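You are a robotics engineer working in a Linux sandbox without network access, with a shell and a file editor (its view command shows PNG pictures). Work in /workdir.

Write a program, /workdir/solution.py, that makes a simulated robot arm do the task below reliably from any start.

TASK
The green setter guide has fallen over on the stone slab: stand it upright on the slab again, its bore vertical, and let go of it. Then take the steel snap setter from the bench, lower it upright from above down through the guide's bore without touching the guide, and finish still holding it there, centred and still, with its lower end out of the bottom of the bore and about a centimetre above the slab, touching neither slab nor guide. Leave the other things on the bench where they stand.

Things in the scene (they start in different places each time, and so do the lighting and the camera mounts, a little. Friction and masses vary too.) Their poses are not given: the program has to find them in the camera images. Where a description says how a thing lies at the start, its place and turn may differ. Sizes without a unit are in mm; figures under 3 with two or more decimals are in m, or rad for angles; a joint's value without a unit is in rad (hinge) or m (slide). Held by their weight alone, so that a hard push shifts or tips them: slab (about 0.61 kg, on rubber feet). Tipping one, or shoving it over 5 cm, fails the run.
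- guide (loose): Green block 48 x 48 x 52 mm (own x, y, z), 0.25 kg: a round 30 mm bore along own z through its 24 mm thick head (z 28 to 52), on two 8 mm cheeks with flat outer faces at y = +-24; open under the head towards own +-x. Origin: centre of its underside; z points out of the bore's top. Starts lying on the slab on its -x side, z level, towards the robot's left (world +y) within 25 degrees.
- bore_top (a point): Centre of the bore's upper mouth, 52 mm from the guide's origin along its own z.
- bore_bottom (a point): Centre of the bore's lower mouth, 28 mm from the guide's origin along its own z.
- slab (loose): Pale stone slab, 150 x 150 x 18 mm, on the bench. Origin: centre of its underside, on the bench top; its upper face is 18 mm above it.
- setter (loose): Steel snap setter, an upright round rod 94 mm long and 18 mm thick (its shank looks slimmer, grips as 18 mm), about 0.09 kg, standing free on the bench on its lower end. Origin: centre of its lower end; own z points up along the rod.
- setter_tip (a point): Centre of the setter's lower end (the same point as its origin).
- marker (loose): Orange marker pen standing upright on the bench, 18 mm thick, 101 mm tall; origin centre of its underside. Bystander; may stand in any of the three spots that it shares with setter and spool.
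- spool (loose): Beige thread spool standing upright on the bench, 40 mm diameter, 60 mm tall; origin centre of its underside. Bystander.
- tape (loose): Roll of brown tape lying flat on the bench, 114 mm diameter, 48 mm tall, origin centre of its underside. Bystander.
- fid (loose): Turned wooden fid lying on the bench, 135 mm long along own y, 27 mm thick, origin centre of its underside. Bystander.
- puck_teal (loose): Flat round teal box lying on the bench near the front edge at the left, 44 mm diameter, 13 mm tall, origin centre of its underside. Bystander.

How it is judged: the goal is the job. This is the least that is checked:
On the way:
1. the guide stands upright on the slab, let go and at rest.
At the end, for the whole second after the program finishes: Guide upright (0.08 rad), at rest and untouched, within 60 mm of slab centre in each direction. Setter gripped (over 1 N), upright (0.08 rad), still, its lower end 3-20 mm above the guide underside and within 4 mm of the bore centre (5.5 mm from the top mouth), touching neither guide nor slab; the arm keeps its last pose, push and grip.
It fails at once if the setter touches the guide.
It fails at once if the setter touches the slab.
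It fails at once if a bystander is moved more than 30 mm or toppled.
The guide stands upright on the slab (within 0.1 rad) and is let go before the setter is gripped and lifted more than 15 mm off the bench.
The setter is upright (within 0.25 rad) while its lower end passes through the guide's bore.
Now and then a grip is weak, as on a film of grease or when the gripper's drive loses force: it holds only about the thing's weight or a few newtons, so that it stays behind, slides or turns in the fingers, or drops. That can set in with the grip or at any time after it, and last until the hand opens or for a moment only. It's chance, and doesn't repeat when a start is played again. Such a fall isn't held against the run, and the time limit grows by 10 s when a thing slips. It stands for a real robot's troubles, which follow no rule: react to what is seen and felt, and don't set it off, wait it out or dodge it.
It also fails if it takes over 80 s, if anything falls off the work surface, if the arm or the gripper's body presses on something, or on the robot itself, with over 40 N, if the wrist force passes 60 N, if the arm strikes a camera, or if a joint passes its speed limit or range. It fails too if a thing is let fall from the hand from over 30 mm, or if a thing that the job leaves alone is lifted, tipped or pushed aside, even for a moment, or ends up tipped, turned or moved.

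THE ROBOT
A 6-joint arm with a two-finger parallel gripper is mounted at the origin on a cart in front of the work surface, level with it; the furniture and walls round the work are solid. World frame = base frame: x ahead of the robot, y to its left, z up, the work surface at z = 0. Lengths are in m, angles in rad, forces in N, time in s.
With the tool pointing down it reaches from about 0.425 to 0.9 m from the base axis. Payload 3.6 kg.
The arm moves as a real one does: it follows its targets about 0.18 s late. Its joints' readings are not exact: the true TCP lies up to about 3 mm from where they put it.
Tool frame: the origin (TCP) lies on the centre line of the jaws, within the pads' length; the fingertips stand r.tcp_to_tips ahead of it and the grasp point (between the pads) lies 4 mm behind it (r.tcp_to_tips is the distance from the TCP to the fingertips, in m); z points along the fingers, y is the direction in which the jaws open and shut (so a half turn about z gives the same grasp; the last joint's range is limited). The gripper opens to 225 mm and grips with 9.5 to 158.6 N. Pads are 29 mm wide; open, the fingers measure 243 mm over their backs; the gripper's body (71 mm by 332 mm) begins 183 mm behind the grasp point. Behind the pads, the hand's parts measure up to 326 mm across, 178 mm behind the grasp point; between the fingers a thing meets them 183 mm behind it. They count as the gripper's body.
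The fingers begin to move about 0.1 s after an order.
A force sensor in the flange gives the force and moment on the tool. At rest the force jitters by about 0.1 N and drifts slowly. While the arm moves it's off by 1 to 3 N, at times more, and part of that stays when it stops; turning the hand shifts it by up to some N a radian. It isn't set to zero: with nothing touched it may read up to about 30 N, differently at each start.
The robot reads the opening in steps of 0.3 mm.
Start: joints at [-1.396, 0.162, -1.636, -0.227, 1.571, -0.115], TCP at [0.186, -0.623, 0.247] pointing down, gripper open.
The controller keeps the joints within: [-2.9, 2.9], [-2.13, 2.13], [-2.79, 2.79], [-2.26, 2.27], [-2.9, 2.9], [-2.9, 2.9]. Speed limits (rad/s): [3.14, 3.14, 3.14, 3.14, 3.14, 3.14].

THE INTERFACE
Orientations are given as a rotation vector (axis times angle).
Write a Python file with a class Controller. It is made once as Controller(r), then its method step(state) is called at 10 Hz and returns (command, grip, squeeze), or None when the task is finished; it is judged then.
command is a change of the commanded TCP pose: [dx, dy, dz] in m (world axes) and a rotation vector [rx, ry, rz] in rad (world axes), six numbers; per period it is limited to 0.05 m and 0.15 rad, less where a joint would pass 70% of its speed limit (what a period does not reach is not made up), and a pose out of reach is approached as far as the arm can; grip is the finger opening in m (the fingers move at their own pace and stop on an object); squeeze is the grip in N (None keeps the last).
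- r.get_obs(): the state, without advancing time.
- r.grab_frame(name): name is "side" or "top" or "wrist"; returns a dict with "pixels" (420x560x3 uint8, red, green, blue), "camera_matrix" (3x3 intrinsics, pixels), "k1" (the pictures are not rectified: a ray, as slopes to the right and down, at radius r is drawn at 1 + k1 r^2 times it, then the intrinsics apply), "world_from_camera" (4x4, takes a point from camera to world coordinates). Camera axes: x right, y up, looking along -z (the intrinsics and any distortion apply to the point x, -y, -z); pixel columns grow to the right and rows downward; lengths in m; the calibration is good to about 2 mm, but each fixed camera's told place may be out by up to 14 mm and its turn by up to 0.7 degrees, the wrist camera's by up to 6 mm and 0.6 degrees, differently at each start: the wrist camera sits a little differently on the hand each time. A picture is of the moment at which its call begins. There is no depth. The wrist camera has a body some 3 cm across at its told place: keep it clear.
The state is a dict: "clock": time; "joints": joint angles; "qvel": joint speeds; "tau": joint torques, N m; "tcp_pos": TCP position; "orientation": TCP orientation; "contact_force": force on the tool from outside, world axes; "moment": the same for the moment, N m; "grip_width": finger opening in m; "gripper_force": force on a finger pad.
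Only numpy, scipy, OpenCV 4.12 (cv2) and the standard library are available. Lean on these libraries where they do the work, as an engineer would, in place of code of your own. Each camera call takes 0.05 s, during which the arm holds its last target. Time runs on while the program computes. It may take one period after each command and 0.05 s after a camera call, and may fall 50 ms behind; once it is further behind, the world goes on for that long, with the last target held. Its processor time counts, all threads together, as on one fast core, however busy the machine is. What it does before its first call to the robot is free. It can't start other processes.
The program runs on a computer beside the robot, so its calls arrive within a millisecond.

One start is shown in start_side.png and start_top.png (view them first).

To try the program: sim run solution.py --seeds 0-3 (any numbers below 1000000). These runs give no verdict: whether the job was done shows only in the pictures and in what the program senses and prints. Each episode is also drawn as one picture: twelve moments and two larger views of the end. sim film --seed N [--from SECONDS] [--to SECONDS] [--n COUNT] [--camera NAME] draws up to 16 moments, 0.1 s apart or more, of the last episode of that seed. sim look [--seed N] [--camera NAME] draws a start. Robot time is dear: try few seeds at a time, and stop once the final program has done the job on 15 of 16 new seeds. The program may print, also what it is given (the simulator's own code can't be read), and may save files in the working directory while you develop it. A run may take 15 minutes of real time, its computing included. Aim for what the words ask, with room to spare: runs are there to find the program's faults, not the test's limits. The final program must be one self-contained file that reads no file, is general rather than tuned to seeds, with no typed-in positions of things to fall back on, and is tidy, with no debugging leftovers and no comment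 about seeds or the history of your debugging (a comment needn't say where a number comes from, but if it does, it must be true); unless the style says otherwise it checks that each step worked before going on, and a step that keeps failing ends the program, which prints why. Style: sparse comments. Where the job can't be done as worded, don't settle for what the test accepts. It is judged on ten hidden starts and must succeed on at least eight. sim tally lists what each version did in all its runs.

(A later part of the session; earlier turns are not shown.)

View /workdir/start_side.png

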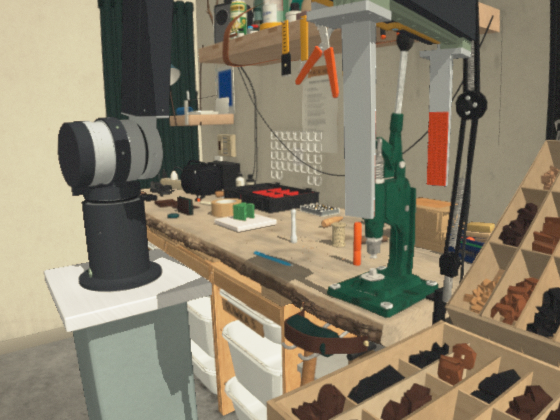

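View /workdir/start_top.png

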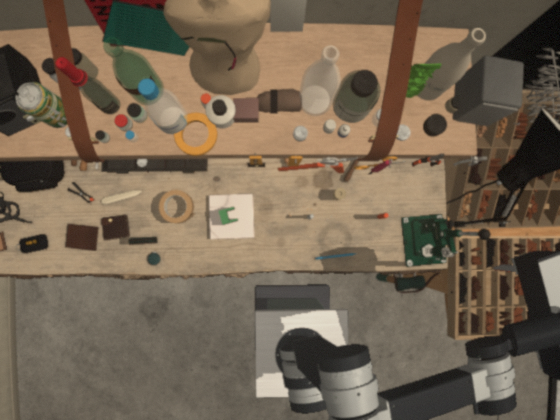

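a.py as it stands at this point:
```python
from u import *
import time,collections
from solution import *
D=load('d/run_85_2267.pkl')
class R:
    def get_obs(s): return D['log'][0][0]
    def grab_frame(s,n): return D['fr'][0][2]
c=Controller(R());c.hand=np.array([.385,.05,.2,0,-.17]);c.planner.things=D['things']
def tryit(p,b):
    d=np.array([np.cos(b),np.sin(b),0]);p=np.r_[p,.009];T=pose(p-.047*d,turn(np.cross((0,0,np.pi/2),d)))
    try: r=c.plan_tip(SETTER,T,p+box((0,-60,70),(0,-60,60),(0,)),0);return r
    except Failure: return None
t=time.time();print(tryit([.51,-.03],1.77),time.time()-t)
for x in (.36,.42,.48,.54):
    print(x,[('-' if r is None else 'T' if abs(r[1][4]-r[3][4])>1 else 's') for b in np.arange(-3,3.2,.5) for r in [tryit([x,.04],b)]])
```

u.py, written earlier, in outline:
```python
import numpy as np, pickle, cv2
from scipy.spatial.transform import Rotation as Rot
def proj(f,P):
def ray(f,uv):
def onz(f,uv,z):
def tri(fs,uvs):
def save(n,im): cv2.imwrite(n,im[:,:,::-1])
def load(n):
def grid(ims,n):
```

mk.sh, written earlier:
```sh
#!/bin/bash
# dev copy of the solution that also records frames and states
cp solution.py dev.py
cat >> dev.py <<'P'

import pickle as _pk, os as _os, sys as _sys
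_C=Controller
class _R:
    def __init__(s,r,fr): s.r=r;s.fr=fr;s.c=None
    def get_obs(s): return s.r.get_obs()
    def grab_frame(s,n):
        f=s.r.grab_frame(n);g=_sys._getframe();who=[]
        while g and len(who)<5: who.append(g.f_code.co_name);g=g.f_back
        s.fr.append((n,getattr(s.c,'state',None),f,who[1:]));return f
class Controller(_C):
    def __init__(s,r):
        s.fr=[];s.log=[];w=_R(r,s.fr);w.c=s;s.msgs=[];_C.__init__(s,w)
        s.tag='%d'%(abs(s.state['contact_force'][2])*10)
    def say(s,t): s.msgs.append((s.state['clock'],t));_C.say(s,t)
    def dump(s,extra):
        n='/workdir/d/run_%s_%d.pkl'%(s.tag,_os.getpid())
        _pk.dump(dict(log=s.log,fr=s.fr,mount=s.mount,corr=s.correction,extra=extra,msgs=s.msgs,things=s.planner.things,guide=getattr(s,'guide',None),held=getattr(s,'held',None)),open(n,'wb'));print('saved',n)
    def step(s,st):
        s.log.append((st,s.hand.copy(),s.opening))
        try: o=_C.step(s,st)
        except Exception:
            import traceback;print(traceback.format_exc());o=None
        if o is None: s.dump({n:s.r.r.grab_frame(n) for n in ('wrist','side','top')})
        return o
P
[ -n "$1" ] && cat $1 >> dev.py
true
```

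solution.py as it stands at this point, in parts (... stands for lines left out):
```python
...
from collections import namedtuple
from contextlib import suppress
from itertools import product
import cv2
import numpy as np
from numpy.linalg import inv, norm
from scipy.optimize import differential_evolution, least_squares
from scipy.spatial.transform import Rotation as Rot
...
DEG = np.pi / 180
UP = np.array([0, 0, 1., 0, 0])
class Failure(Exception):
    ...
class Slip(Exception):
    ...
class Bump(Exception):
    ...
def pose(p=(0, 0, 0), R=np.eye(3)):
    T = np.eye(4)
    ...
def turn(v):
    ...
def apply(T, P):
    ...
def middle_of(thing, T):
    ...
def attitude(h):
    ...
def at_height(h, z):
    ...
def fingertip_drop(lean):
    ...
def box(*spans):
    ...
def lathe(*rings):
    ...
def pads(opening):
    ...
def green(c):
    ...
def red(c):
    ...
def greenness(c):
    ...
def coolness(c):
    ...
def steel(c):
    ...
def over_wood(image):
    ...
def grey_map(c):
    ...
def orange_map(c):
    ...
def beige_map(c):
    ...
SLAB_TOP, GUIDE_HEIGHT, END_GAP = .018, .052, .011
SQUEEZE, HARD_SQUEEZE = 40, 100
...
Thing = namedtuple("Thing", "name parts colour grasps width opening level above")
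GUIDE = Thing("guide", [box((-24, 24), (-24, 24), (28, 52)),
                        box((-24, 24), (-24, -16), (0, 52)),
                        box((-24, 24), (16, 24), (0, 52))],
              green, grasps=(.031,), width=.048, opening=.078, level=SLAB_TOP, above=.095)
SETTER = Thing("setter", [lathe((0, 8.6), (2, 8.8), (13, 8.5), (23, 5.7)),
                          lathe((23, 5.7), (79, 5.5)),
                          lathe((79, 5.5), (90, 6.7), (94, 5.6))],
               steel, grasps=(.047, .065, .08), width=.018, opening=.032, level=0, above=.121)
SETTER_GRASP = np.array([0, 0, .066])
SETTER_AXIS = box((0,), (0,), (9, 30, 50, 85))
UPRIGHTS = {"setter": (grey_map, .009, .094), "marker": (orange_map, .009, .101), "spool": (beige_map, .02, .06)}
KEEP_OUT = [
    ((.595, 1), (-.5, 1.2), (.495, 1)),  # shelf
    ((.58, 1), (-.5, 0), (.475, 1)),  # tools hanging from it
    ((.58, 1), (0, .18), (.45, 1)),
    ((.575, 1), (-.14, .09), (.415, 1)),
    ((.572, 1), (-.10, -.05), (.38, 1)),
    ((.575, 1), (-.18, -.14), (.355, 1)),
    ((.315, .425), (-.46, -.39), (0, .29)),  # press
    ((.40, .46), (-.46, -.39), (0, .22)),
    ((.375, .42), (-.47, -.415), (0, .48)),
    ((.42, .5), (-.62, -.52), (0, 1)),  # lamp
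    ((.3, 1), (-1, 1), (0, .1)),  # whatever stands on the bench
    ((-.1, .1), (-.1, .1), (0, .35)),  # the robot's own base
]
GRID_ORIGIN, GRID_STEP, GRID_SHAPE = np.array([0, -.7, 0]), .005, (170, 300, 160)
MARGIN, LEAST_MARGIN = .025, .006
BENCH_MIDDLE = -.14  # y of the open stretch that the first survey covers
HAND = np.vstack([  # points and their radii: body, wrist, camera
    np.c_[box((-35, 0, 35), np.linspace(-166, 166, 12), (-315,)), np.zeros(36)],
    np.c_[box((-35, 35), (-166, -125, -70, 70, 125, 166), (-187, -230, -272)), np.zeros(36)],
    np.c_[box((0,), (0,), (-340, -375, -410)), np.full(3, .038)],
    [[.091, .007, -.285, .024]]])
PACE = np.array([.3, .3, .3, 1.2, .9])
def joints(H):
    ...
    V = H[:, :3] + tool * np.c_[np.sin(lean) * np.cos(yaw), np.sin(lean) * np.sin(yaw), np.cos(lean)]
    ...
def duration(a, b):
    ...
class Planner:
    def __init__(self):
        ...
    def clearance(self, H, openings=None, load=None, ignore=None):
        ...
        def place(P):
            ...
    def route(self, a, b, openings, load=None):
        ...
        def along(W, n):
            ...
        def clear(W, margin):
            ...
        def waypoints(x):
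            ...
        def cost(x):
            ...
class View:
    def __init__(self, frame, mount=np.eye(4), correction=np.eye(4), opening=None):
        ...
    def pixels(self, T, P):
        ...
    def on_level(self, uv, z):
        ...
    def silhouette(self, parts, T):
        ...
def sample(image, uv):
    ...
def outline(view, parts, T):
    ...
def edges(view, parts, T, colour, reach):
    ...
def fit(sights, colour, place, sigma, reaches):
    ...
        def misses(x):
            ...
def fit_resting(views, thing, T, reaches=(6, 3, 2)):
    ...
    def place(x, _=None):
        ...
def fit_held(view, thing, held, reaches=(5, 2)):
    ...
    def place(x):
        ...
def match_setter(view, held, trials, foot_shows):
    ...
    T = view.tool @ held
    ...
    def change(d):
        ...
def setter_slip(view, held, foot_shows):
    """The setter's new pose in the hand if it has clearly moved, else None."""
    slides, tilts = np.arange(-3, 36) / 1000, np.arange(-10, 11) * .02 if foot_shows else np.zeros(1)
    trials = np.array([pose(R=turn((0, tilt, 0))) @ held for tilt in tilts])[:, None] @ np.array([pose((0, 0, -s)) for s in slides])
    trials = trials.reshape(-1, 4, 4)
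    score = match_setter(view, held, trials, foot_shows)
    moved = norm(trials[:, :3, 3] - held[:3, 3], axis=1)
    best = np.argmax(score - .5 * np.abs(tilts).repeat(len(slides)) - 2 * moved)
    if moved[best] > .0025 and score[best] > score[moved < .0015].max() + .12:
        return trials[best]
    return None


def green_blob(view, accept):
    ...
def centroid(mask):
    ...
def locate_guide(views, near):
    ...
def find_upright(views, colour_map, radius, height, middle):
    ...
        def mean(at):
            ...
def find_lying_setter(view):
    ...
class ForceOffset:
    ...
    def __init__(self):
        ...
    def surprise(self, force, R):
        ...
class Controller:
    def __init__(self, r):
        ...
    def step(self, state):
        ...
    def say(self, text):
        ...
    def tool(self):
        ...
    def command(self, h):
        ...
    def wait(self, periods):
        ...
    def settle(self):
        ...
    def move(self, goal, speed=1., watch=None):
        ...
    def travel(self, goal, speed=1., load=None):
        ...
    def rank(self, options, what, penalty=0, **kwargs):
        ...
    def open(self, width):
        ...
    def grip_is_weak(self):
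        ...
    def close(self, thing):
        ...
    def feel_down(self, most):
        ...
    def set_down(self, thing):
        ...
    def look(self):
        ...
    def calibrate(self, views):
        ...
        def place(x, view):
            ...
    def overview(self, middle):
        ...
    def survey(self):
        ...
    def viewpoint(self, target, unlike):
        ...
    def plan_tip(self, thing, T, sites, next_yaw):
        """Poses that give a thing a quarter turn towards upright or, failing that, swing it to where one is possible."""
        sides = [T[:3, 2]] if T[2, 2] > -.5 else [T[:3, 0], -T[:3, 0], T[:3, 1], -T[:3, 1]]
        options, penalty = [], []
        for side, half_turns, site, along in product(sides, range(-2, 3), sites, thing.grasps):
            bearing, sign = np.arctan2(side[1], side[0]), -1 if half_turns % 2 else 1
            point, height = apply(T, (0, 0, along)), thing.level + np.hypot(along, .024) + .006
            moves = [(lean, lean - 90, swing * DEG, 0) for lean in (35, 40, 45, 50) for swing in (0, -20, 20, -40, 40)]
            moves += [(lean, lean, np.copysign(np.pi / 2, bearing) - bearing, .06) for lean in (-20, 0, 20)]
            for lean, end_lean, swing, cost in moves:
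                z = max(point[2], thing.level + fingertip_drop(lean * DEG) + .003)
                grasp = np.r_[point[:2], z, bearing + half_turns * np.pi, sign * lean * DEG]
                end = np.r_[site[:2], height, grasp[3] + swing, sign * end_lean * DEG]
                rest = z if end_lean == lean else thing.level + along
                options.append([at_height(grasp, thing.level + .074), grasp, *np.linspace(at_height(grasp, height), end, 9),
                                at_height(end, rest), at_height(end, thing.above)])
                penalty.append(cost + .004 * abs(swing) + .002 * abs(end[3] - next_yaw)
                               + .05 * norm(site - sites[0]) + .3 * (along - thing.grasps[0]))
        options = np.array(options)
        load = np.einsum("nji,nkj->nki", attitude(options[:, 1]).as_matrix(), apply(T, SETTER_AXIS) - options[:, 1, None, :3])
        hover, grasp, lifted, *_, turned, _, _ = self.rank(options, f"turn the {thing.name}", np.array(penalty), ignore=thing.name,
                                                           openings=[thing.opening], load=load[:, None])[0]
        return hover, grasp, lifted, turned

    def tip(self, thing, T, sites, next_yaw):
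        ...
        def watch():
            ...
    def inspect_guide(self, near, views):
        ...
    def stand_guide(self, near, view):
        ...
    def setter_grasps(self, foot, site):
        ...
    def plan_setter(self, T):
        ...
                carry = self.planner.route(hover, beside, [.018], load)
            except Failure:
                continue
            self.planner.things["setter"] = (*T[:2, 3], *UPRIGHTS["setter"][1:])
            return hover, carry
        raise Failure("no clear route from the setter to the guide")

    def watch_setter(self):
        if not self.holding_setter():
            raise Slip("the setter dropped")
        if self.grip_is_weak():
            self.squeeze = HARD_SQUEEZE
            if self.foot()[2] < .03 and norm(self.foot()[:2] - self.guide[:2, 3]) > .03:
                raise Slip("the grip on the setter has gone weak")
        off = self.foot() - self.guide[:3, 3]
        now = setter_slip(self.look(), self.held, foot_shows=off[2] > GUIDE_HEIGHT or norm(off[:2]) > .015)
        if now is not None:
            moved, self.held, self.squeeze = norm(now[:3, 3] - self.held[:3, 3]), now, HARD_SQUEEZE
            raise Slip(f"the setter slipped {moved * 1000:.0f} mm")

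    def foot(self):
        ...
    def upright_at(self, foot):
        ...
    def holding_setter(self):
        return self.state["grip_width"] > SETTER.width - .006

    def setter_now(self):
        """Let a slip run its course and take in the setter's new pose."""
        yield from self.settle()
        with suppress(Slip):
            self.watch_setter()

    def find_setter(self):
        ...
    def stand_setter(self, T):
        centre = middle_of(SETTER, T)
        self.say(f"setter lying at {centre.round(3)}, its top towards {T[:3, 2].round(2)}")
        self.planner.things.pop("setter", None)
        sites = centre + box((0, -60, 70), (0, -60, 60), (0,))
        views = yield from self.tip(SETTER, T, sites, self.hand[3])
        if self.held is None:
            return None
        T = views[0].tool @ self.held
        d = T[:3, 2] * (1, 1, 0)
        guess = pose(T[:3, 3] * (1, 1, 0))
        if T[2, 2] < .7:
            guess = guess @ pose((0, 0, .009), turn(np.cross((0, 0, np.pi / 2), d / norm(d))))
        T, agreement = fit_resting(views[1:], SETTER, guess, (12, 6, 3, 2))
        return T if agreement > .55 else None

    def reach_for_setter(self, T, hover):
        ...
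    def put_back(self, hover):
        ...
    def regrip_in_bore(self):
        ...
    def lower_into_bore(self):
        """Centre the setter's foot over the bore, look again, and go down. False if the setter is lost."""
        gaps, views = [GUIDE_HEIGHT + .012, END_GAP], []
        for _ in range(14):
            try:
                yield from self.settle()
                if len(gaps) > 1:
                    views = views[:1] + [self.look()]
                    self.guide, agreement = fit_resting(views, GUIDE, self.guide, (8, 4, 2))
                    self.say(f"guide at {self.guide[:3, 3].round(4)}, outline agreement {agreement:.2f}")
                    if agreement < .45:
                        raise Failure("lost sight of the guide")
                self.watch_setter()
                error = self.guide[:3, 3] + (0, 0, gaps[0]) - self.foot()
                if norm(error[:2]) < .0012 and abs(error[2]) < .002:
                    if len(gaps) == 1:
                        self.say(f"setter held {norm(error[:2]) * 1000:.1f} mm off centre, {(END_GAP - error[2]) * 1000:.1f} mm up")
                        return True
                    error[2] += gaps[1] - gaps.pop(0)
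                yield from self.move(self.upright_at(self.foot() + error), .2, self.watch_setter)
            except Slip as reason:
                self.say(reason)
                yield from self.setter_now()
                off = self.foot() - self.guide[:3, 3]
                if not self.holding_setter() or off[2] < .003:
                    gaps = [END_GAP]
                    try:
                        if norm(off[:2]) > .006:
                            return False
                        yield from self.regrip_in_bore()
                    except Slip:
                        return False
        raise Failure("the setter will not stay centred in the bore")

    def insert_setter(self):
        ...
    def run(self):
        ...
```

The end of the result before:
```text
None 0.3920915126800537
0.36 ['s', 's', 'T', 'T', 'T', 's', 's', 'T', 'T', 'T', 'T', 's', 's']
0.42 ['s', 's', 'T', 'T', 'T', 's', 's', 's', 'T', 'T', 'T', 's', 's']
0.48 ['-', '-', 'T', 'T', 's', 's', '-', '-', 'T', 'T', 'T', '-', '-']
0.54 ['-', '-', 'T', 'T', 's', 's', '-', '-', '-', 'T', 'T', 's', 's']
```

```bash
cd /workdir; python3 - <<'E'
s=open('solution.py').read()
def rp(a,b,n=1):
    global s
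    assert s.count(a)==n,(a,s.count(a))
    s=s.replace(a,b)
rp("box((0, -60, 70), (0, -60, 60), (0,))","box((0, -70, -140, 70), (0, -60, 60), (0,))")
i=s.index("        load = np.einsum");j=s.index("        return hover, grasp, lifted, turned")
s=s[:i]+'''        reach = apply(T, SETTER_AXIS) - options[:, 1, None, :3]
        load = (reach @ attitude(options[:, 1]).as_matrix())[:, None] * (np.arange(options.shape[1]) > 1)[:, None, None]
        hover, grasp, lifted, *_, turned, _, _ = self.rank(
            options, f"turn the {thing.name}", np.array(penalty), openings=[thing.opening], load=load, ignore=thing.name)[0]
'''+s[j:]
open('solution.py','w').write(s)
E
sed -i 's/(0,-60,70)/(0,-70,-140,70)/' a.py; python3 a.py
mv d/run_* d/old; (cat inj.py; echo "MODES={'133':('carry',-.05),'78':('carry',-.2),'36':('guide',.02),'85':('carry',-.08)}") > i2.py; ./mk.sh i2.py; sim run dev.py --seeds 10,11,13 | grep -v "score\|off by"
```

```text
None 0.517507791519165
0.36 ['s', 's', 'T', 'T', 'T', 's', 's', 'T', 'T', 'T', 'T', 's', 's']
0.42 ['s', 's', 'T', 'T', 'T', '-', '-', '-', 'T', 'T', 'T', 's', 's']
0.48 ['-', '-', 'T', 'T', 's', 's', '-', '-', 'T', 'T', 'T', '-', '-']
0.54 ['s', '-', 'T', 'T', 's', 's', 's', 's', 'T', 'T', 'T', 's', 's']
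seed 10: ran (63.84 s, 2.54 s of it while the program computed)
  peaks (forces smoothed over 0.04 s; joint_speed as a share of its limit): {'wrist_N': 8.85, 'joint_speed': 0.34}
  printed:
    inject 133 ('carry', -0.05)
      4.6 s  guide at [0.4679 0.1938 0.0419], bore along [-0.14  0.99  0.  ], outline agreement 0.96
     10.7 s  guide gripped
     18.0 s  guide at [0.4685 0.1934 0.0487], bore along [0. 0. 1.], outline agreement 0.98
     18.0 s  plan [ 0.42 -0.08  0.12  1.57  0.7 ] [[0.43, 0.19, 0.15, 1.57, 0.7]]
     23.8 s  setter at [ 0.4217 -0.0855 -0.0011], outline agreement 0.97
     24.4 s  setter gripped
    26.6 INJECT [ 0.424 -0.032  0.127  1.571  0.698]
     26.9 s  the setter slipped 36 mm; taking a fresh grip
     28.8 s  looking for the setter
     33.8 s  setter lying at [0.44  0.01  0.009], its top towards [ 0.24  0.97 -0.  ]
     41.3 s  setter gripped
     48.8 s  plan [0.37 0.08 0.12 1.4  0.44] [[0.43, 0.2, 0.15, 1.4, 0.44]]
     53.5 s  setter at [ 0.3729  0.0775 -0.0009], outline agreement 0.97
     54.1 s  setter gripped
     57.5 s  guide at [0.468  0.1936 0.0176], outline agreement 1.00
     59.4 s  guide at [0.4679 0.1933 0.0175], outline agreement 0.96
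     61.6 s  setter held 0.3 mm off centre, 11.2 mm up
     61.6 s  done
    saved /workdir/d/run_133_2425.pkl
seed 11: stopped at 80.00 s: out of time (80.0 s, 2.81 s of it while the program computed)
  peaks (forces smoothed over 0.04 s; joint_speed as a share of its limit): {'wrist_N': 13.63, 'joint_speed': 0.43}
  printed:
    inject 78 ('carry', -0.2)
      4.6 s  guide at [0.4123 0.2663 0.0419], bore along [0.05 1.   0.  ], outline agreement 0.99
     10.8 s  guide gripped
     18.9 s  guide at [0.4128 0.2662 0.0488], bore along [0. 0. 1.], outline agreement 1.00
     18.9 s  plan [ 0.42 -0.31  0.12  1.92  0.35] [[0.39, -0.3, 0.15, 1.68, 0.35], [0.36, -0.26, 0.16, 1.58, 0.35], [0.38, 0.25, 0.15, 1.92, 0.35]]
     25.4 s  setter at [ 4.190e-01 -3.132e-01 -3.000e-04], outline agreement 0.76
     26.1 s  setter gripped
    30.1 INJECT [ 0.361 -0.175  0.158  1.635  0.349]
     30.5 s  the setter slipped 29 mm; taking a fresh grip
     32.4 s  looking for the setter
     36.6 s  setter lying at [ 0.369 -0.125  0.009], its top towards [ 0.1  1.  -0. ]
     43.4 s  setter gripped
     49.7 s  setter lying at [ 0.37  -0.125  0.009], its top towards [-0.  1.  0.]
     57.0 s  setter gripped
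     64.4 s  plan [ 0.37 -0.06  0.12  1.22  0.44] [[0.28, 0.02, 0.12, 1.27, 0.44], [0.31, 0.15, 0.18, 1.12, 0.44], [0.38, 0.28, 0.15, 1.22, 0.44]]
     69.9 s  setter at [ 0.3698 -0.0567 -0.0007], outline agreement 0.89
     70.6 s  setter gripped
     76.4 s  guide at [0.4124 0.2664 0.0177], outline agreement 1.00
     78.3 s  guide at [0.4124 0.2665 0.0183], outline agreement 0.94
seed 13: ran (35.65 s, 1.6 s of it while the program computed)
  peaks (forces smoothed over 0.04 s; joint_speed as a share of its limit): {'wrist_N': 5.98, 'joint_speed': 0.42}
  printed:
    inject 85 ('carry', -0.08)
      4.5 s  guide at [0.472  0.2363 0.0419], bore along [0.03 1.   0.  ], outline agreement 0.98
      9.9 s  guide gripped
     17.3 s  guide at [0.4732 0.2374 0.0489], bore along [0. 0. 1.], outline agreement 0.94
     17.3 s  plan [ 0.55 -0.14  0.12 -2.44  0.35] [[0.5, -0.06, 0.16, -2.59, 0.35], [0.49, 0.08, 0.2, -2.66, 0.35], [0.45, 0.27, 0.15, -2.44, 0.35]]
     22.7 s  setter at [ 5.462e-01 -1.441e-01 -1.000e-04], outline agreement 0.99
     23.3 s  setter gripped
    25.8 INJECT [ 0.506 -0.076  0.153 -2.565  0.349]
     26.4 s  the setter dropped; taking a fresh grip
     28.0 s  looking for the setter
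     33.2 s  setter lying at [ 0.51  -0.03   0.009], its top towards [-0.2   0.98  0.  ]
     33.2 s  stopped: no room to turn the setter
    saved /workdir/d/run_85_2427.pkl
seed 10 drawn, picture: /workdir/pics/film_21_10.png
seed 11 drawn, picture: /workdir/pics/film_21_11.png
seed 13 drawn, picture: /workdir/pics/film_21_13.png
3 run
```

```bash
cd /workdir; python3 - <<'E'
s=open('solution.py').read()
def rp(a,b,n=1):
    global s
    assert s.count(a)==n,(a,s.count(a))
    s=s.replace(a,b)
rp('return self.state["grip_width"] > SETTER.width - .006','return abs(self.state["grip_width"] - SETTER.width) < .005')
rp('''                    error[2] += gaps[1] - gaps.pop(0)
''','''                    error[2] += gaps[1] - gaps.pop(0)
                elif len(gaps) > 1 and error[2] > .004:
                    error[:2] = 0
''')
rp("np.arange(-3, 36) / 1000","np.arange(-8, 36) / 1000")
open('solution.py','w').write(s)
E
cat > margins.py <<'E'
from u import *
import glob,sys
from solution import *
for n in sorted(glob.glob(sys.argv[1]),key=lambda n:int(n.split('_')[-1][:-4])):
    D=load(n)
    if D['held'] is None or any('slipped' in str(m) or 'dropped' in str(m) for _,m in D['msgs']) or int(n.split('_')[-1][:-4])<2000: continue
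    held=D['held'];o=[]
    for nm,st,f,w in D['fr']:
        if 'watch_setter' in w:
            v=View(f,D['mount'],D['corr']);off=(v.tool@held)[:3,3]-D['guide'][:3,3];fs=off[2]>.052 or norm(off[:2])>.015
            slides, tilts = np.arange(-8, 36) / 1000, np.arange(-10, 11) * .02 if fs else np.zeros(1)
            tr=(np.array([pose(R=turn((0,t,0)))@held for t in tilts])[:,None]@np.array([pose((0,0,-s)) for s in slides])).reshape(-1,4,4)
            sc=match_setter(v,held,tr,fs);mv=norm(tr[:,:3,3]-held[:3,3],axis=1);nom=sc[mv<.0015].max()
            o.append((nom,sc[mv>.0025].max()-nom,sc[mv>.008].max()-nom))
    o=np.array(o);print(n,'min nominal %.2f  worst rival %.2f far rival %.2f'%(o[:,0].min(),o[:,1].max(),o[:,2].max()))
E
python3 margins.py 'd/old/run_*'
```

```text
d/old/run_78_2064.pkl min nominal 0.38  worst rival 0.10 far rival 0.10
d/old/run_133_2065.pkl min nominal 0.30  worst rival -0.02 far rival -0.02
d/old/run_85_2067.pkl min nominal 0.40  worst rival 0.04 far rival -0.09
d/old/run_36_2104.pkl min nominal 0.43  worst rival -0.03 far rival -0.03
d/old/run_61_2113.pkl min nominal 0.48  worst rival -0.03 far rival -0.03
Traceback (most recent call last):
  File "/workdir/margins.py", line 5, in <module>
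    D=load(n)
  File "/workdir/u.py", line 22, in load
    D=pickle.load(open(n,'rb'))
ModuleNotFoundError: No module named 'program'
```

```bash
cd /workdir; echo "class Slip(Exception): pass" > program.py; sed -i "s/s.msgs.append((s.state\['clock'\],t))/s.msgs.append((s.state['clock'],str(t)))/" mk.sh; cat > a.py <<'E'
from u import *
import solution as S
from solution import *
D=load('d/old/run_78_2064.pkl');held=D['held'];ims=[]
W=[(st,View(f,D['mount'],D['corr'])) for nm,st,f,w in D['fr'] if 'watch_setter' in w]
sl=np.arange(-8,36);tr=np.array([held@pose((0,0,-s/1000)) for s in sl])
for st,v in W[-12:]:
    sc=match_setter(v,held,tr,False);print(round(st['clock'],1),sc[7:11].round(2),sl[14+sc[14:].argmax()],sc[14:].max().round(2),sc[:4].max().round(2))
    ims.append(draw(S,v,[([lathe((93.5,5.9))],v.tool@held)],c=v.pixels(v.tool@held,np.array([0,0,.07])),w=70,k=4))
save('v.png',grid(ims,6))
E
python3 a.py
```

View /workdir/v.png

```text
35.0 [0.28 0.37 0.39 0.34] 11 0.15 0.04
35.1 [0.27 0.36 0.4  0.34] 11 0.15 0.05
35.3 [0.27 0.37 0.41 0.34] 11 0.15 0.08
35.4 [0.26 0.36 0.4  0.35] 11 0.13 0.05
35.6 [0.26 0.37 0.4  0.35] 11 0.13 0.07
35.7 [0.27 0.38 0.41 0.35] 12 0.13 0.06
35.9 [0.28 0.37 0.41 0.34] 12 0.14 0.05
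36.0 [0.25 0.38 0.4  0.35] 12 0.13 0.05
36.2 [0.25 0.36 0.39 0.34] 11 0.14 0.07
36.3 [0.21 0.34 0.39 0.35] 12 0.14 0.05
36.5 [0.25 0.33 0.39 0.36] 11 0.14 0.06
36.8 [0.24 0.39 0.43 0.39] 12 0.13 0.06
```

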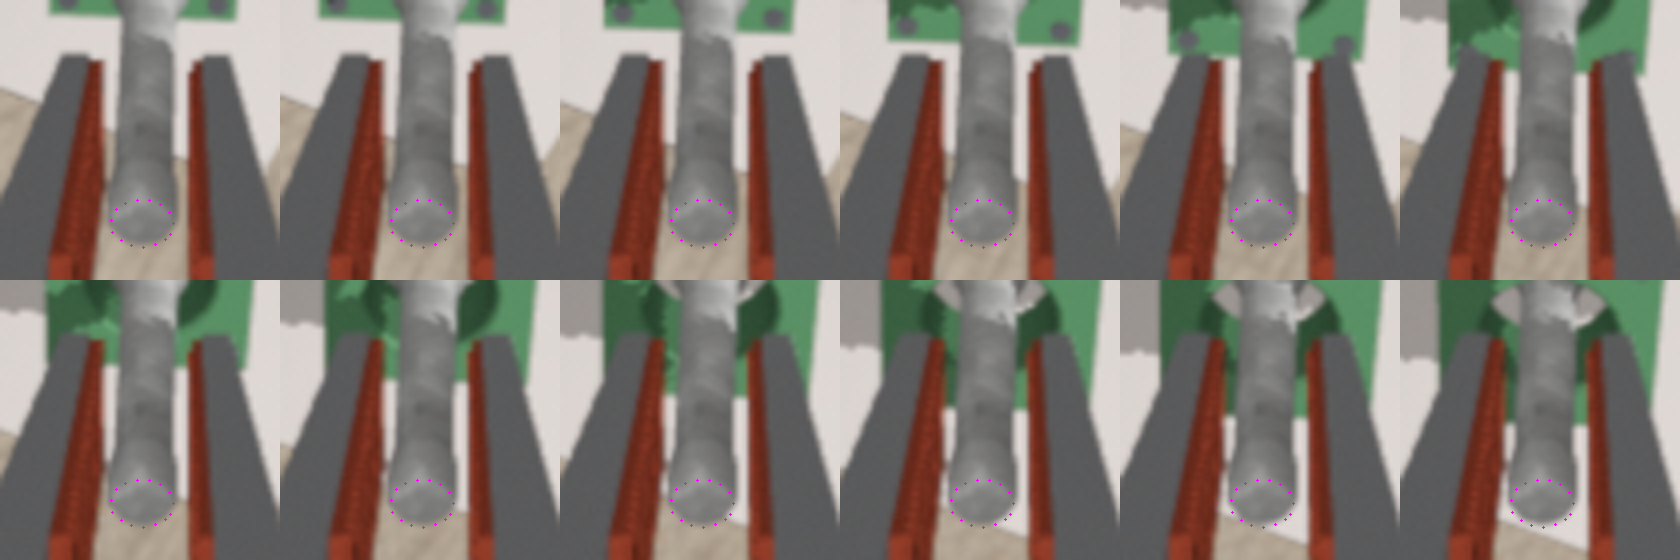

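```bash
cd /workdir; python3 - <<'E'
s=open('solution.py').read()
a='''    if moved[best] > .0025 and score[best] > score[moved < .0015].max() + .12:
        return trials[best]
    return None
'''
b='''    needed = max(.25, score[moved < .0015].max() * (1 + min(80 * moved[best], .8)) + .02)
    return trials[best] if moved[best] > .0025 and score[best] > needed else None
'''
assert a in s
open('solution.py','w').write(s.replace(a,b))
E
cat > margins.py <<'E'
from u import *
import glob,sys
from solution import *
for n in sorted(glob.glob(sys.argv[1]),key=lambda n:int(n.split('_')[-1][:-4])):
    D=load(n)
    if D['held'] is None or any('slipped' in str(m) or 'dropped' in str(m) for _,m in D['msgs']) or int(n.split('_')[-1][:-4])<2000: continue
    held=D['held'];o=[]
    for nm,st,f,w in D['fr']:
        if 'watch_setter' in w:
            v=View(f,D['mount'],D['corr']);off=(v.tool@held)[:3,3]-D['guide'][:3,3];fs=off[2]>.052 or norm(off[:2])>.015
            o.append([np.nan if (r:=setter_slip(v,held@pose((0,0,s)),fs)) is None else norm(r[:3,3]-held[:3,3])*1000 for s in (0,.005,.012,.025)])
    o=np.array(o);print(n,'flag rate for 0/5/12/25 mm',(~np.isnan(o)).mean(0).round(2),'worst error',np.nan_to_num(o).max(0).round(1))
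E
python3 margins.py 'd/old/run_*'; cat solution.py
```

```text
d/old/run_78_2064.pkl flag rate for 0/5/12/25 mm [0. 1. 1. 1.] worst error [ 0.  12.9 12.9 12.9]
d/old/run_133_2065.pkl flag rate for 0/5/12/25 mm [0.   1.   1.   0.96] worst error [ 0.  1.  1. 33.]
d/old/run_85_2067.pkl flag rate for 0/5/12/25 mm [0. 1. 1. 1.] worst error [0.  2.4 2.4 2.4]
d/old/run_36_2104.pkl flag rate for 0/5/12/25 mm [0. 1. 1. 1.] worst error [0. 1. 1. 1.]
d/old/run_61_2113.pkl flag rate for 0/5/12/25 mm [0. 1. 1. 1.] worst error [0. 0. 0. 0.]
"""Stand the setter guide up, then hold the snap setter in its bore.

A hand pose is (x, y, z, yaw, lean): the jaws always shut along a level line, yaw is the
bearing of the wrist camera from the tool, and a positive lean tips the hand towards it.
"""
from collections import namedtuple
from contextlib import suppress
from itertools import product

import cv2
import numpy as np
from numpy.linalg import inv, norm
from scipy.optimize import differential_evolution, least_squares
from scipy.spatial.transform import Rotation as Rot

cv2.setNumThreads(1)
DEG = np.pi / 180
UP = np.array([0, 0, 1., 0, 0])


class Failure(Exception):
    """The job cannot go on."""


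class Slip(Exception):
    """The thing in the hand has moved or gone."""


class Bump(Exception):
    """The hand has met something."""


# Geometry

def pose(p=(0, 0, 0), R=np.eye(3)):
    T = np.eye(4)
    T[:3, :3], T[:3, 3] = R, p
    return T


def turn(v):
    return cv2.Rodrigues(np.array(v, float))[0]


def apply(T, P):
    return np.asarray(P) @ T[:3, :3].T + T[:3, 3]


def middle_of(thing, T):
    return apply(T, (0, 0, thing.grasps[0]))


def attitude(h):
    return Rot.from_euler("ZYX", np.stack([h[..., 3], h[..., 4], 0 * h[..., 3] + np.pi], -1))


def at_height(h, z):
    return np.r_[h[:2], z, h[3:]]


def fingertip_drop(lean):
    return .008 * np.cos(lean) + .0145 * abs(np.sin(lean))


def box(*spans):
    return np.array(list(product(*spans))) / 1000


def lathe(*rings):
    a = np.arange(20) * np.pi / 10
    return np.vstack([np.c_[r * np.cos(a), r * np.sin(a), np.full(20, z)] for z, r in rings]) / 1000


def pads(opening):
    return [box((-13.25, 13.25), side * (opening * 500 + np.array([0, 2.7])), (-96, 4.5)) for side in (-1, 1)]


# Colours

def green(c):
    return c[..., 1] - (c[..., 0] + c[..., 2]) / 2


def red(c):
    return (c[..., 0] - c[..., 1]) / 2


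def greenness(c):
    return 2 * green(c) / (c[..., 0] + c[..., 1] + c[..., 2] + 15)


def coolness(c):
    return (c[..., 2] - c[..., 0]) / (c[..., 2] + c[..., 0] + 5)


def steel(c):
    return 300 * (coolness(c).clip(-.3, .08) - (greenness(c) - .06).clip(0, .2))


def over_wood(image):
    """A colour measure less its value on the bench, which fills the top of a survey view."""
    return image - np.median(image[:200:4, 140:420:4])


def grey_map(c):
    return (over_wood(coolness(c)) / .03 - .6).clip(0, 1) * (coolness(c) < .15) * (np.abs(greenness(c)) < .06)


def orange_map(c):
    return (over_wood(red(c) / (c[..., 0] + 5)) / .04 - 1.5).clip(0, 1)


def beige_map(c):
    return (over_wood(greenness(c)) / .012).clip(0, 1) * (over_wood(coolness(c)) < 0)


# The things

SLAB_TOP, GUIDE_HEIGHT, END_GAP = .018, .052, .011
SQUEEZE, HARD_SQUEEZE = 40, 100
# grasps: heights on its own axis; level: what it rests on; above: TCP height at which the fingers clear it.
Thing = namedtuple("Thing", "name parts colour grasps width opening level above")
GUIDE = Thing("guide", [box((-24, 24), (-24, 24), (28, 52)),
                        box((-24, 24), (-24, -16), (0, 52)),
                        box((-24, 24), (16, 24), (0, 52))],
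              green, grasps=(.031,), width=.048, opening=.078, level=SLAB_TOP, above=.095)
SETTER = Thing("setter", [lathe((0, 8.6), (2, 8.8), (13, 8.5), (23, 5.7)),
                          lathe((23, 5.7), (79, 5.5)),
                          lathe((79, 5.5), (90, 6.7), (94, 5.6))],
               steel, grasps=(.047, .065, .08), width=.018, opening=.032, level=0, above=.121)
SETTER_GRASP = np.array([0, 0, .066])
SETTER_AXIS = box((0,), (0,), (9, 30, 50, 85))
UPRIGHTS = {"setter": (grey_map, .009, .094), "marker": (orange_map, .009, .101), "spool": (beige_map, .02, .06)}


# Clearance and routes

# Fixed furniture to keep away from, as (x, y, z) ranges.
KEEP_OUT = [
    ((.595, 1), (-.5, 1.2), (.495, 1)),  # shelf
    ((.58, 1), (-.5, 0), (.475, 1)),  # tools hanging from it
    ((.58, 1), (0, .18), (.45, 1)),
    ((.575, 1), (-.14, .09), (.415, 1)),
    ((.572, 1), (-.10, -.05), (.38, 1)),
    ((.575, 1), (-.18, -.14), (.355, 1)),
    ((.315, .425), (-.46, -.39), (0, .29)),  # press
    ((.40, .46), (-.46, -.39), (0, .22)),
    ((.375, .42), (-.47, -.415), (0, .48)),
    ((.42, .5), (-.62, -.52), (0, 1)),  # lamp
    ((.3, 1), (-1, 1), (0, .1)),  # whatever stands on the bench
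    ((-.1, .1), (-.1, .1), (0, .35)),  # the robot's own base
]
GRID_ORIGIN, GRID_STEP, GRID_SHAPE = np.array([0, -.7, 0]), .005, (170, 300, 160)
MARGIN, LEAST_MARGIN = .025, .006
BENCH_MIDDLE = -.14  # y of the open stretch that the first survey covers
HAND = np.vstack([  # points and their radii: body, wrist, camera
    np.c_[box((-35, 0, 35), np.linspace(-166, 166, 12), (-315,)), np.zeros(36)],
    np.c_[box((-35, 35), (-166, -125, -70, 70, 125, 166), (-187, -230, -272)), np.zeros(36)],
    np.c_[box((0,), (0,), (-340, -375, -410)), np.full(3, .038)],
    [[.091, .007, -.285, .024]]])
PACE = np.array([.3, .3, .3, 1.2, .9])


def joints(H):
    """Inverse kinematics; NaN where out of reach."""
    shoulder, upper, fore, wrist, offset, tool = .2799, .4294, .3445, .2409, .0748, .3798
    yaw, lean = H[:, 3], H[:, 4]
    V = H[:, :3] + tool * np.c_[np.sin(lean) * np.cos(yaw), np.sin(lean) * np.sin(yaw), np.cos(lean)]
    with np.errstate(invalid="ignore"):
        reach = np.sqrt(V[:, 0] ** 2 + V[:, 1] ** 2 - offset ** 2)
        q1 = np.arctan2(V[:, 1], V[:, 0]) - np.arctan2(offset, reach)
        a = yaw - q1
        pitch = np.arctan2(np.cos(lean), -np.sin(lean) * np.cos(a))
        r, z = reach - wrist * np.sin(pitch), V[:, 2] - shoulder - wrist * np.cos(pitch)
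        q3 = -np.arccos((r * r + z * z - upper ** 2 - fore ** 2) / (2 * upper * fore))
    q2 = np.arctan2(r, z) + np.arctan2(fore * np.sin(q3), upper + fore * np.cos(q3))
    q5 = np.arccos(np.sin(lean) * np.sin(a))
    q6 = -a - np.angle((np.cos(a) + 1j * np.cos(lean) * np.sin(a)) * np.exp(-1j * a))
    return np.c_[q1, q2, q3, pitch - q2 + q3, q5, q6]


def duration(a, b):
    return norm((b - a) / PACE, axis=-1)


class Planner:
    def __init__(self):
        axes = np.ix_(*[np.float32(o + GRID_STEP * np.arange(n)) for o, n in zip(GRID_ORIGIN, GRID_SHAPE)])
        self.field = np.ones(GRID_SHAPE, np.float32)
        for ranges in KEEP_OUT:
            x, y, z = (np.maximum(lo - a, a - hi) for a, (lo, hi) in zip(axes, ranges))
            outside = np.sqrt(x.clip(0) ** 2 + y.clip(0) ** 2 + z.clip(0) ** 2)
            np.minimum(self.field, outside + np.maximum(np.maximum(x, y), z).clip(max=0), out=self.field)
        self.things = {}  # name: (x, y, radius, height)

    def clearance(self, H, openings=None, load=None, ignore=None):
        """Room round the hand's body and to the joint limits; with openings, round fingers and load too."""
        R = attitude(H.reshape(-1, 5)).as_matrix().reshape(*H.shape[:-1], 3, 3)

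        def place(P):
            return (R @ np.swapaxes(P, -1, -2) + H[..., :3, None]).reshape(R.size // 9, 3, -1)

        cell = ((place(HAND[:, :3]) - GRID_ORIGIN[:, None]) / GRID_STEP + .5).astype(int)
        index = np.ravel_multi_index((cell[:, 0], cell[:, 1], cell[:, 2]), GRID_SHAPE, mode="clip")
        room = (self.field.take(index) - HAND[:, 3]).min(1)
        spare = (np.array([2.9, 2.13, 2.79, 2.26, 2.9, 2.9]) - np.abs(joints(H.reshape(-1, 5)))).min(1)
        room = np.minimum(room, np.nan_to_num(.25 * spare, nan=-.1))
        if openings is not None:
            X = place(box((-10, 10), np.outer((-1, 1), np.array(openings) * 500 + 4.5).ravel(), (3, -20, -45, -70)))
            radius = np.full(X.shape[2], .006)
            if load is not None:
                X = np.dstack([X, place(load)])
                radius = np.r_[radius, np.full(load.shape[-2], .01)]
            for name, (x, y, r, height) in self.things.items():
                if name != ignore:
                    side, above = np.hypot(X[:, 0] - x, X[:, 1] - y) - r, X[:, 2] - height
                    gap = np.hypot(side.clip(0), above.clip(0)) + np.maximum(side, above).clip(max=0)
                    room = np.minimum(room, (gap - radius).min(1))
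        return room.reshape(H.shape[:-1])

    def route(self, a, b, openings, load=None):
        """Waypoints from a to b: straight if that is clear, else by two optimised via points."""
        def along(W, n):
            t = (np.arange(n)[:, None] + .5) / n
            return (W[:, :-1, None] * (1 - t) + W[:, 1:, None] * t).reshape(len(W), -1, 5)

        def clear(W, margin):
            H = along(W, 30)[0]
            near_ends = self.clearance(np.array([a, b]), openings, load) + .02 * np.c_[duration(a, H), duration(H, b)]
            return np.all(self.clearance(H, openings, load) > near_ends.min(1).clip(max=margin) - .004)

        if clear(np.array([[a, b]]), MARGIN):
            return [b]

        def waypoints(x):
            via = x.T.reshape(-1, 2, 5)
            return np.concatenate([np.tile(a, (len(via), 1, 1)), via, np.tile(b, (len(via), 1, 1))], 1)

        def cost(x):
            W = waypoints(x)
            lack = (MARGIN - self.clearance(along(W, 9), openings, load)).clip(0)
            return duration(W[:, :-1], W[:, 1:]).sum(1) + 150 * (lack.max(1) + lack.mean(1))

        slack = np.array([.12, .1, 0, .6, .5 if load is None else 1e-6])
        lo, hi = np.minimum(a, b) - slack, np.maximum(a, b) + slack + .05 * UP
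        rng = np.random.default_rng(0)
        for rounds, margin in ((14, .02), (25, .016), (40, .011)):
            start = a + np.sort(rng.random((40, 2, 1)), 1) * (b - a) + rng.normal(size=(40, 2, 5)) * (slack + .05 * UP) / 3
            best = differential_evolution(cost, np.tile(np.c_[lo, hi], (2, 1)), init=start.reshape(40, -1), maxiter=rounds,
                                          tol=0, polish=False, vectorized=True, updating="deferred", rng=rng)
            W = waypoints(best.x)
            if clear(W, margin):
                return list(W[0, 1:])
        raise Failure("no clear route for the hand")


# Vision

class View:
    def __init__(self, frame, mount=np.eye(4), correction=np.eye(4), opening=None):
        self.frame, self.opening = frame, opening
        self.rgb = frame["pixels"].astype(np.float32)
        self.K, self.k1 = frame["camera_matrix"], frame["k1"]
        self.tool = frame["world_from_camera"] @ inv(mount)
        self.camera = frame["world_from_camera"] @ correction
        self.from_world = inv(self.camera)

    def pixels(self, T, P):
        P = apply(self.from_world @ T, P)
        s = P[..., :2] / P[..., 2:] * (-1, 1)
        bend = 1 + self.k1 * (s * s).sum(-1, keepdims=True).clip(0, 1.5)
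        return s * bend * self.K.diagonal()[:2] + self.K[:2, 2]

    def on_level(self, uv, z):
        s = cv2.undistortPoints(np.reshape(uv, (-1, 1, 2)).astype(float), self.K, np.array([self.k1, 0, 0, 0]))[:, 0]
        rays = np.c_[s * (1, -1), -np.ones(len(s))] @ self.camera[:3, :3].T
        return self.camera[:3, 3] + rays * (z - self.camera[2, 3]) / rays[:, 2:]

    def silhouette(self, parts, T):
        mask = np.zeros(self.rgb.shape[:2], np.uint8)
        for P in parts:
            cv2.fillConvexPoly(mask, cv2.convexHull(np.int32(self.pixels(T, P).round())), 1)
        return mask


def sample(image, uv):
    return cv2.remap(image, np.float32(uv), None, cv2.INTER_LINEAR)


def outline(view, parts, T):
    """Points on the silhouette of a set of convex parts, their pixels and their outward normals."""
    points, normals, hulls = [], [], []
    for P in parts:
        uv = view.pixels(T, P)
        a = cv2.convexHull(np.float32(uv), returnPoints=False).ravel()
        b = np.roll(a, -1)
        d = uv[b] - uv[a]
        length = norm(d, axis=1)
        s = np.r_[0, np.cumsum(length)]
        at = np.arange(1, s[-1], 1.5)
        i = np.searchsorted(s, at) - 1
        points.append(P[a[i]] + ((at - s[i]) / length[i])[:, None] * (P[b[i]] - P[a[i]]))
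        normals.append(d[i, ::-1] * (1, -1) / length[i, None])
        hulls.append(np.float32(uv[a]))
    X, n = np.vstack(points), np.vstack(normals)
    uv = view.pixels(T, X)
    keep = [all(cv2.pointPolygonTest(h, q, False) < 0 for h in hulls) for q in (uv + n).tolist()]
    return X[keep], uv[keep], n[keep]


def edges(view, parts, T, colour, reach):
    """Where the colour falls off across the outline, and by how much."""
    X, uv, n = outline(view, parts, T)
    t = np.arange(-reach - 2, reach + 2.1, .5)
    profile = colour(sample(view.rgb, uv[:, None] + t[:, None] * n[:, None]))
    drop = profile[:, :-2] - profile[:, 2:]
    near = drop[:, 3:-3].argmax(1)[:, None] + np.arange(7)
    w = np.take_along_axis(drop, near, 1).clip(0)
    shift = (w * t[1:-1][near]).sum(1) / (w.sum(1) + 1e-9)
    return X, uv + shift[:, None] * n, n, w.sum(1) / 2


def fit(sights, colour, place, sigma, reaches):
    """Fit x to (view, parts) pairs, with place(x, view) the parts' pose. Also gives the share of outline that agrees."""
    # Blur shifts edges towards their dark side, so one more unknown takes up an even shrinkage.
    sigma = np.r_[sigma, .3]
    x = np.zeros(len(sigma))
    for reach in reaches:
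        found, total = [], 0
        for view, parts in sights:
            X, q, n, contrast = edges(view, parts, place(x[:-1], view), colour, reach)
            seen = contrast > 9
            found.append((view, X[seen], q[seen], n[seen]))
            total += len(X)

        def misses(x):
            return np.concatenate([((v.pixels(place(x[:-1], v), X) - q) * n).sum(1) for v, X, q, n in found]) + x[-1]

        for _ in range(2):
            w = 1 / np.hypot(1, misses(x) / (.25 * reach))
            x = least_squares(lambda x: np.r_[w * misses(x), x / sigma], x, x_scale=sigma * 20, max_nfev=2).x
    return x[:-1], np.sum(np.abs(misses(x)) < 1) / total


def fit_resting(views, thing, T, reaches=(6, 3, 2)):
    """Refine the place and bearing of a thing at rest; its height too, if there is parallax."""
    def place(x, _=None):
        return pose(T[:3, 3] + x[:3], turn((0, 0, x[3])) @ T[:3, :3])

    sigma = (.02, .02, .0015 if len(views) > 1 else .0005, .2)
    x, agreement = fit([(v, thing.parts) for v in views], thing.colour, place, sigma, reaches)
    return place(x), agreement


def fit_held(view, thing, held, reaches=(5, 2)):
    """Between flat pads a thing can only slide along them and turn about the jaws' line."""
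    def place(x):
        return pose((x[0], 0, x[1]), turn((0, x[2], 0))) @ held

    x, agreement = fit([(view, thing.parts)], thing.colour, lambda x, v: v.tool @ place(x), (.0015, .0015, .03), reaches)
< truncated lines 366-690 >
...p.array(options)
        reach = apply(T, SETTER_AXIS) - options[:, 1, None, :3]
        load = (reach @ attitude(options[:, 1]).as_matrix())[:, None] * (np.arange(options.shape[1]) > 1)[:, None, None]
        hover, grasp, lifted, *_, turned, _, _ = self.rank(
            options, f"turn the {thing.name}", np.array(penalty), openings=[thing.opening], load=load, ignore=thing.name)[0]
        return hover, grasp, lifted, turned

    def tip(self, thing, T, sites, next_yaw):
        """Turn a lying thing and put it down at one of the sites. Returns views of the result."""
        hover, grasp, lifted, turned = self.plan_tip(thing, T, sites, next_yaw)
        self.opening, self.held = thing.opening, None
        yield from self.travel(hover)
        yield from self.settle()
        view = self.look()
        seen, agreement = fit_resting([view], thing, T, (12, 6, 3, 2))
        if agreement < .55:
            return [view]
        shift = np.r_[middle_of(thing, seen) - middle_of(thing, T) + self.hand[:3] - self.state["tcp_pos"], 0, 0]

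        def watch():
            if self.grip_is_weak():
                self.squeeze = HARD_SQUEEZE
            now, agreement = fit_held(self.look(), thing, self.held)
            moved = norm(apply(now, thing.parts[0]) - apply(self.held, thing.parts[0]), axis=1).max()
            if moved > .004 or agreement < .3 or self.state["grip_width"] < thing.width - .004:
                raise Slip(f"the {thing.name} slipped")

        try:
            creep = .008 * (grasp[2] - fingertip_drop(grasp[4]) < thing.level + .005)
            yield from self.move(grasp + shift + creep * UP, .4)
            yield from self.settle()
            if creep:
                yield from self.feel_down(creep)
                yield from self.settle()
            T, _ = fit_resting([view, self.look()], thing, seen)
            yield from self.close(thing)
            self.held = inv(self.tool()) @ T
            self.held[1, 3] -= middle_of(thing, self.held)[1]
            self.held, _ = fit_held(self.look(), thing, self.held)
            yield from self.move(lifted + shift, .3, watch)
            yield from self.move(turned, 1.3, watch)
        except (Slip, Bump) as reason:
            self.say(f"{reason}; putting it down to try again")
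        if self.held is not None:
            yield from self.settle()
            self.held, agreement = fit_held(self.look(), thing, self.held, (16, 10, 5, 2))
            if agreement > .4 and self.state["grip_width"] > thing.width - .004:
                yield from self.set_down(thing)
        yield from self.open(thing.opening)
        view = self.look()
        yield from self.move(at_height(self.hand, thing.above), .7)
        yield from self.settle()
        return [view, self.look()]

    def inspect_guide(self, near, views):
        """The guide's pose from the views given, or failing that from fresh ones."""
        self.planner.things["guide"] = (*near[:2], .036, SLAB_TOP + GUIDE_HEIGHT)
        for _ in range(3):
            T, agreement = locate_guide(views, near)
            if agreement > .75:
                centre = middle_of(GUIDE, T)
                self.say(f"guide at {centre.round(4)}, bore along {T[:3, 2].round(2)}, outline agreement {agreement:.2f}")
                self.planner.things["guide"] = (*centre[:2], .036, SLAB_TOP + GUIDE_HEIGHT)
                return T
            self.opening = .1
            views = [(yield from self.viewpoint(near, views[-1]))]
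        raise Failure("cannot make out how the guide lies")

    def stand_guide(self, near, view):
        T = yield from self.inspect_guide(near, [view])
        site = middle_of(GUIDE, T)
        next_yaw = self.setter_grasps(np.r_[self.planner.things["setter"][:2], 0], site)[0, 0, 3]
        for _ in range(4):
            if T[2, 2] > .99:
                break
            views = yield from self.tip(GUIDE, T, [site], next_yaw)
            T = yield from self.inspect_guide(np.r_[self.hand[:2], site[2]], views)
        if T[2, 2] < .99:
            raise Failure("the guide will not stand up")
        return T

    # The setter

    def setter_grasps(self, foot, site):
        """Poses to hover, grasp and arrive beside the guide's site, all with one lean; best first."""
        yaws = np.r_[-210:-59:10, 60:211:10] * DEG
        heights = SLAB_TOP + SETTER_GRASP[2] + np.array([GUIDE_HEIGHT + .018, END_GAP])
        options, penalty = [], []
        for lean in np.arange(10, 51, 5) * DEG:
            ends = np.array([[[*site[:2], z, yaw, lean] for z in heights] for yaw in yaws])
            room = self.planner.clearance(ends).min(1).clip(max=MARGIN)
            for yaw in yaws:
                end, last = ends[np.argmax(room - .004 * np.abs(yaws - yaw))]
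                aside = .04 * np.sign(np.sin(end[3])) * np.array([-np.sin(end[3]), np.cos(end[3]), 0, 0, 0])
                grasp = np.r_[foot + SETTER_GRASP, yaw, lean]
                options.append([at_height(grasp, SETTER.above), grasp, end, end + aside])
                sight = np.linspace(foot, grasp[:3] + attitude(grasp).apply(self.mount[:3, 3]), 40)
                hidden = any(np.any((norm(sight[:, :2] - (x, y), axis=1) < r + .012) & (sight[:, 2] < height + .01))
                             for x, y, r, height in map(self.planner.things.get, ("marker", "spool")))
                penalty.append(.004 * abs(end[3] - yaw) + .015 * abs(lean - 25 * DEG) + .008 * hidden)
        return self.rank(np.array(options), "grasp the setter", np.array(penalty), openings=[.044], ignore="setter")

    def plan_setter(self, T):
        """The best grasp from which the setter can also be carried to the guide."""
        self.planner.things.pop("setter", None)
        for hover, grasp, _, beside in self.setter_grasps(T[:3, 3], self.guide[:3, 3])[:8]:
            load = apply(inv(pose(grasp[:3], attitude(grasp).as_matrix())) @ T, SETTER_AXIS)
            try:
                carry = self.planner.route(hover, beside, [.018], load)
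            except Failure:
                continue
            self.planner.things["setter"] = (*T[:2, 3], *UPRIGHTS["setter"][1:])
            return hover, carry
        raise Failure("no clear route from the setter to the guide")

    def watch_setter(self):
        if not self.holding_setter():
            raise Slip("the setter dropped")
        if self.grip_is_weak():
            self.squeeze = HARD_SQUEEZE
            if self.foot()[2] < .03 and norm(self.foot()[:2] - self.guide[:2, 3]) > .03:
                raise Slip("the grip on the setter has gone weak")
        off = self.foot() - self.guide[:3, 3]
        now = setter_slip(self.look(), self.held, foot_shows=off[2] > GUIDE_HEIGHT or norm(off[:2]) > .015)
        if now is not None:
            moved, self.held, self.squeeze = norm(now[:3, 3] - self.held[:3, 3]), now, HARD_SQUEEZE
            raise Slip(f"the setter slipped {moved * 1000:.0f} mm")

    def foot(self):
        return (self.tool() @ self.held)[:3, 3]

    def upright_at(self, foot):
        """The hand pose that holds the setter upright with its foot at a given place."""
        h = np.r_[self.hand[:4], np.arctan2(-self.held[0, 2], -self.held[2, 2])]
        h[:3] += foot - self.foot() + attitude(self.hand).apply(self.held[:3, 3]) - attitude(h).apply(self.held[:3, 3])
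        return h

    def holding_setter(self):
        return abs(self.state["grip_width"] - SETTER.width) < .005

    def setter_now(self):
        """Let a slip run its course and take in the setter's new pose."""
        yield from self.settle()
        with suppress(Slip):
            self.watch_setter()

    def find_setter(self):
        """Look for a setter that is not where it was left."""
        self.say("looking for the setter")
        self.planner.things.pop("setter", None)
        middle = np.clip(self.hand[1], BENCH_MIDDLE, .15)
        for _ in range(2):
            views = yield from self.overview(middle)
            xy, score = find_upright(views, *UPRIGHTS["setter"], middle)
            T, agreement = max([(pose((*xy, 0)), score - .1), *(f for v in views for f in find_lying_setter(v))], key=lambda f: f[1])
            if agreement > .55:
                return T
            middle += -.15 if middle > 0 else .15
        raise Failure("cannot find the setter again")

    def stand_setter(self, T):
        centre = middle_of(SETTER, T)
        self.say(f"setter lying at {centre.round(3)}, its top towards {T[:3, 2].round(2)}")
        self.planner.things.pop("setter", None)
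        sites = centre + box((0, -70, -140, 70), (0, -60, 60), (0,))
        views = yield from self.tip(SETTER, T, sites, self.hand[3])
        if self.held is None:
            return None
        T = views[0].tool @ self.held
        d = T[:3, 2] * (1, 1, 0)
        guess = pose(T[:3, 3] * (1, 1, 0))
        if T[2, 2] < .7:
            guess = guess @ pose((0, 0, .009), turn(np.cross((0, 0, np.pi / 2), d / norm(d))))
        T, agreement = fit_resting(views[1:], SETTER, guess, (12, 6, 3, 2))
        return T if agreement > .55 else None

    def reach_for_setter(self, T, hover):
        """Put the open fingers round the standing setter; False if it is not there."""
        self.opening = .044
        yield from self.travel(hover)
        yield from self.settle()
        view = self.look()
        T, agreement = fit_resting([view], SETTER, T, (12, 6, 3, 2))
        if agreement < .45:
            return False
        yield from self.move(np.r_[apply(T, SETTER_GRASP) + self.hand[:3] - self.state["tcp_pos"], hover[3:]], .4)
        yield from self.settle()
        T, agreement = fit_resting([view, self.look()], SETTER, T)
        self.say(f"setter at {T[:3, 3].round(4)}, outline agreement {agreement:.2f}")
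        self.held = inv(self.tool()) @ T
        self.held[1, 3] = 0
        del self.planner.things["setter"]
        return True

    def put_back(self, hover):
        """Stand a setter that has slipped on its spot again. Returns its pose, or None if it is lost."""
        yield from self.setter_now()
        if self.holding_setter() and norm(self.hand[:2] - hover[:2]) > .015:
            slid = max(-self.held[:3, 3] @ self.held[:3, 2] - SETTER_GRASP[2], 0) * UP
            yield from self.move(self.hand + slid, .3)
            yield from self.travel(hover + slid, load=apply(self.held, SETTER_AXIS))
            yield from self.setter_now()
        if self.holding_setter():
            yield from self.move(self.upright_at(self.foot()), .3)
            yield from self.set_down(SETTER)
        spot = pose(self.foot() * (1, 1, 0))
        yield from self.open(.044)
        yield from self.move(self.hand + max(hover[2] - self.hand[2], 0) * UP, .5)
        yield from self.settle()
        T, agreement = fit_resting([self.look()], SETTER, spot, (12, 6, 3, 2))
        return T if agreement > .55 else None

    def regrip_in_bore(self):
        """Take a fresh grip on a setter that has slid down the bore onto the slab."""
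        yield from self.open(.04)
        T = pose((*self.guide[:2, 3], self.guide[2, 3]))
        yield from self.move(np.r_[apply(T, SETTER_GRASP) + self.hand[:3] - self.state["tcp_pos"], self.hand[3:]], .4)
        yield from self.settle()
        yield from self.close(SETTER)
        held = inv(self.tool()) @ T
        ahead = np.array([np.cos(self.hand[3]), np.sin(self.hand[3]), 0])
        trials = np.array([inv(self.tool()) @ pose(T[:3, 3] + d * ahead) for d in np.arange(-.007, .007, .0005)])
        self.held = trials[match_setter(self.look(), held, trials, False).argmax()]

    def lower_into_bore(self):
        """Centre the setter's foot over the bore, look again, and go down. False if the setter is lost."""
        gaps, views = [GUIDE_HEIGHT + .012, END_GAP], []
        for _ in range(14):
            try:
                yield from self.settle()
                if len(gaps) > 1:
                    views = views[:1] + [self.look()]
                    self.guide, agreement = fit_resting(views, GUIDE, self.guide, (8, 4, 2))
                    self.say(f"guide at {self.guide[:3, 3].round(4)}, outline agreement {agreement:.2f}")
                    if agreement < .45:
                        raise Failure("lost sight of the guide")
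                self.watch_setter()
                error = self.guide[:3, 3] + (0, 0, gaps[0]) - self.foot()
                if norm(error[:2]) < .0012 and abs(error[2]) < .002:
                    if len(gaps) == 1:
                        self.say(f"setter held {norm(error[:2]) * 1000:.1f} mm off centre, {(END_GAP - error[2]) * 1000:.1f} mm up")
                        return True
                    error[2] += gaps[1] - gaps.pop(0)
                elif len(gaps) > 1 and error[2] > .004:
                    error[:2] = 0
                yield from self.move(self.upright_at(self.foot() + error), .2, self.watch_setter)
            except Slip as reason:
                self.say(reason)
                yield from self.setter_now()
                off = self.foot() - self.guide[:3, 3]
                if not self.holding_setter() or off[2] < .003:
                    gaps = [END_GAP]
                    try:
                        if norm(off[:2]) > .006:
                            return False
                        yield from self.regrip_in_bore()
                    except Slip:
                        return False
        raise Failure("the setter will not stay centred in the bore")

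    def insert_setter(self):
        T = pose((*self.planner.things["setter"][:2], 0))
        self.planner.things["slab"] = (*self.guide[:2, 3], .1, SLAB_TOP)
        for _ in range(8):
            if T is None:
                T = yield from self.find_setter()
            if T[2, 2] < .5:
                T = yield from self.stand_setter(T)
                continue
            hover, carry = self.plan_setter(T)
            self.say(f"plan {hover.round(2)} {np.round(carry, 2).tolist()}")
            if not (yield from self.reach_for_setter(T, hover)):
                T = None
                continue
            hover[:2] = self.hand[:2]
            try:
                yield from self.close(SETTER)
                yield from self.move(self.hand + .01 * UP, .15, self.watch_setter)
                yield from self.move(hover, .4, self.watch_setter)
                for h in carry:
                    yield from self.move(h, 1.2, self.watch_setter)
            except Slip as reason:
                self.say(f"{reason}; taking a fresh grip")
                T = yield from self.put_back(hover)
                continue
            if (yield from self.lower_into_bore()):
                return
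            T = None
            yield from self.move(np.r_[self.hand[:2], carry[-1][2:]], .5)
        raise Failure("cannot keep hold of the setter")

    def run(self):
        near, view = yield from self.survey()
        self.guide = yield from self.stand_guide(near, view)
        yield from self.insert_setter()
```

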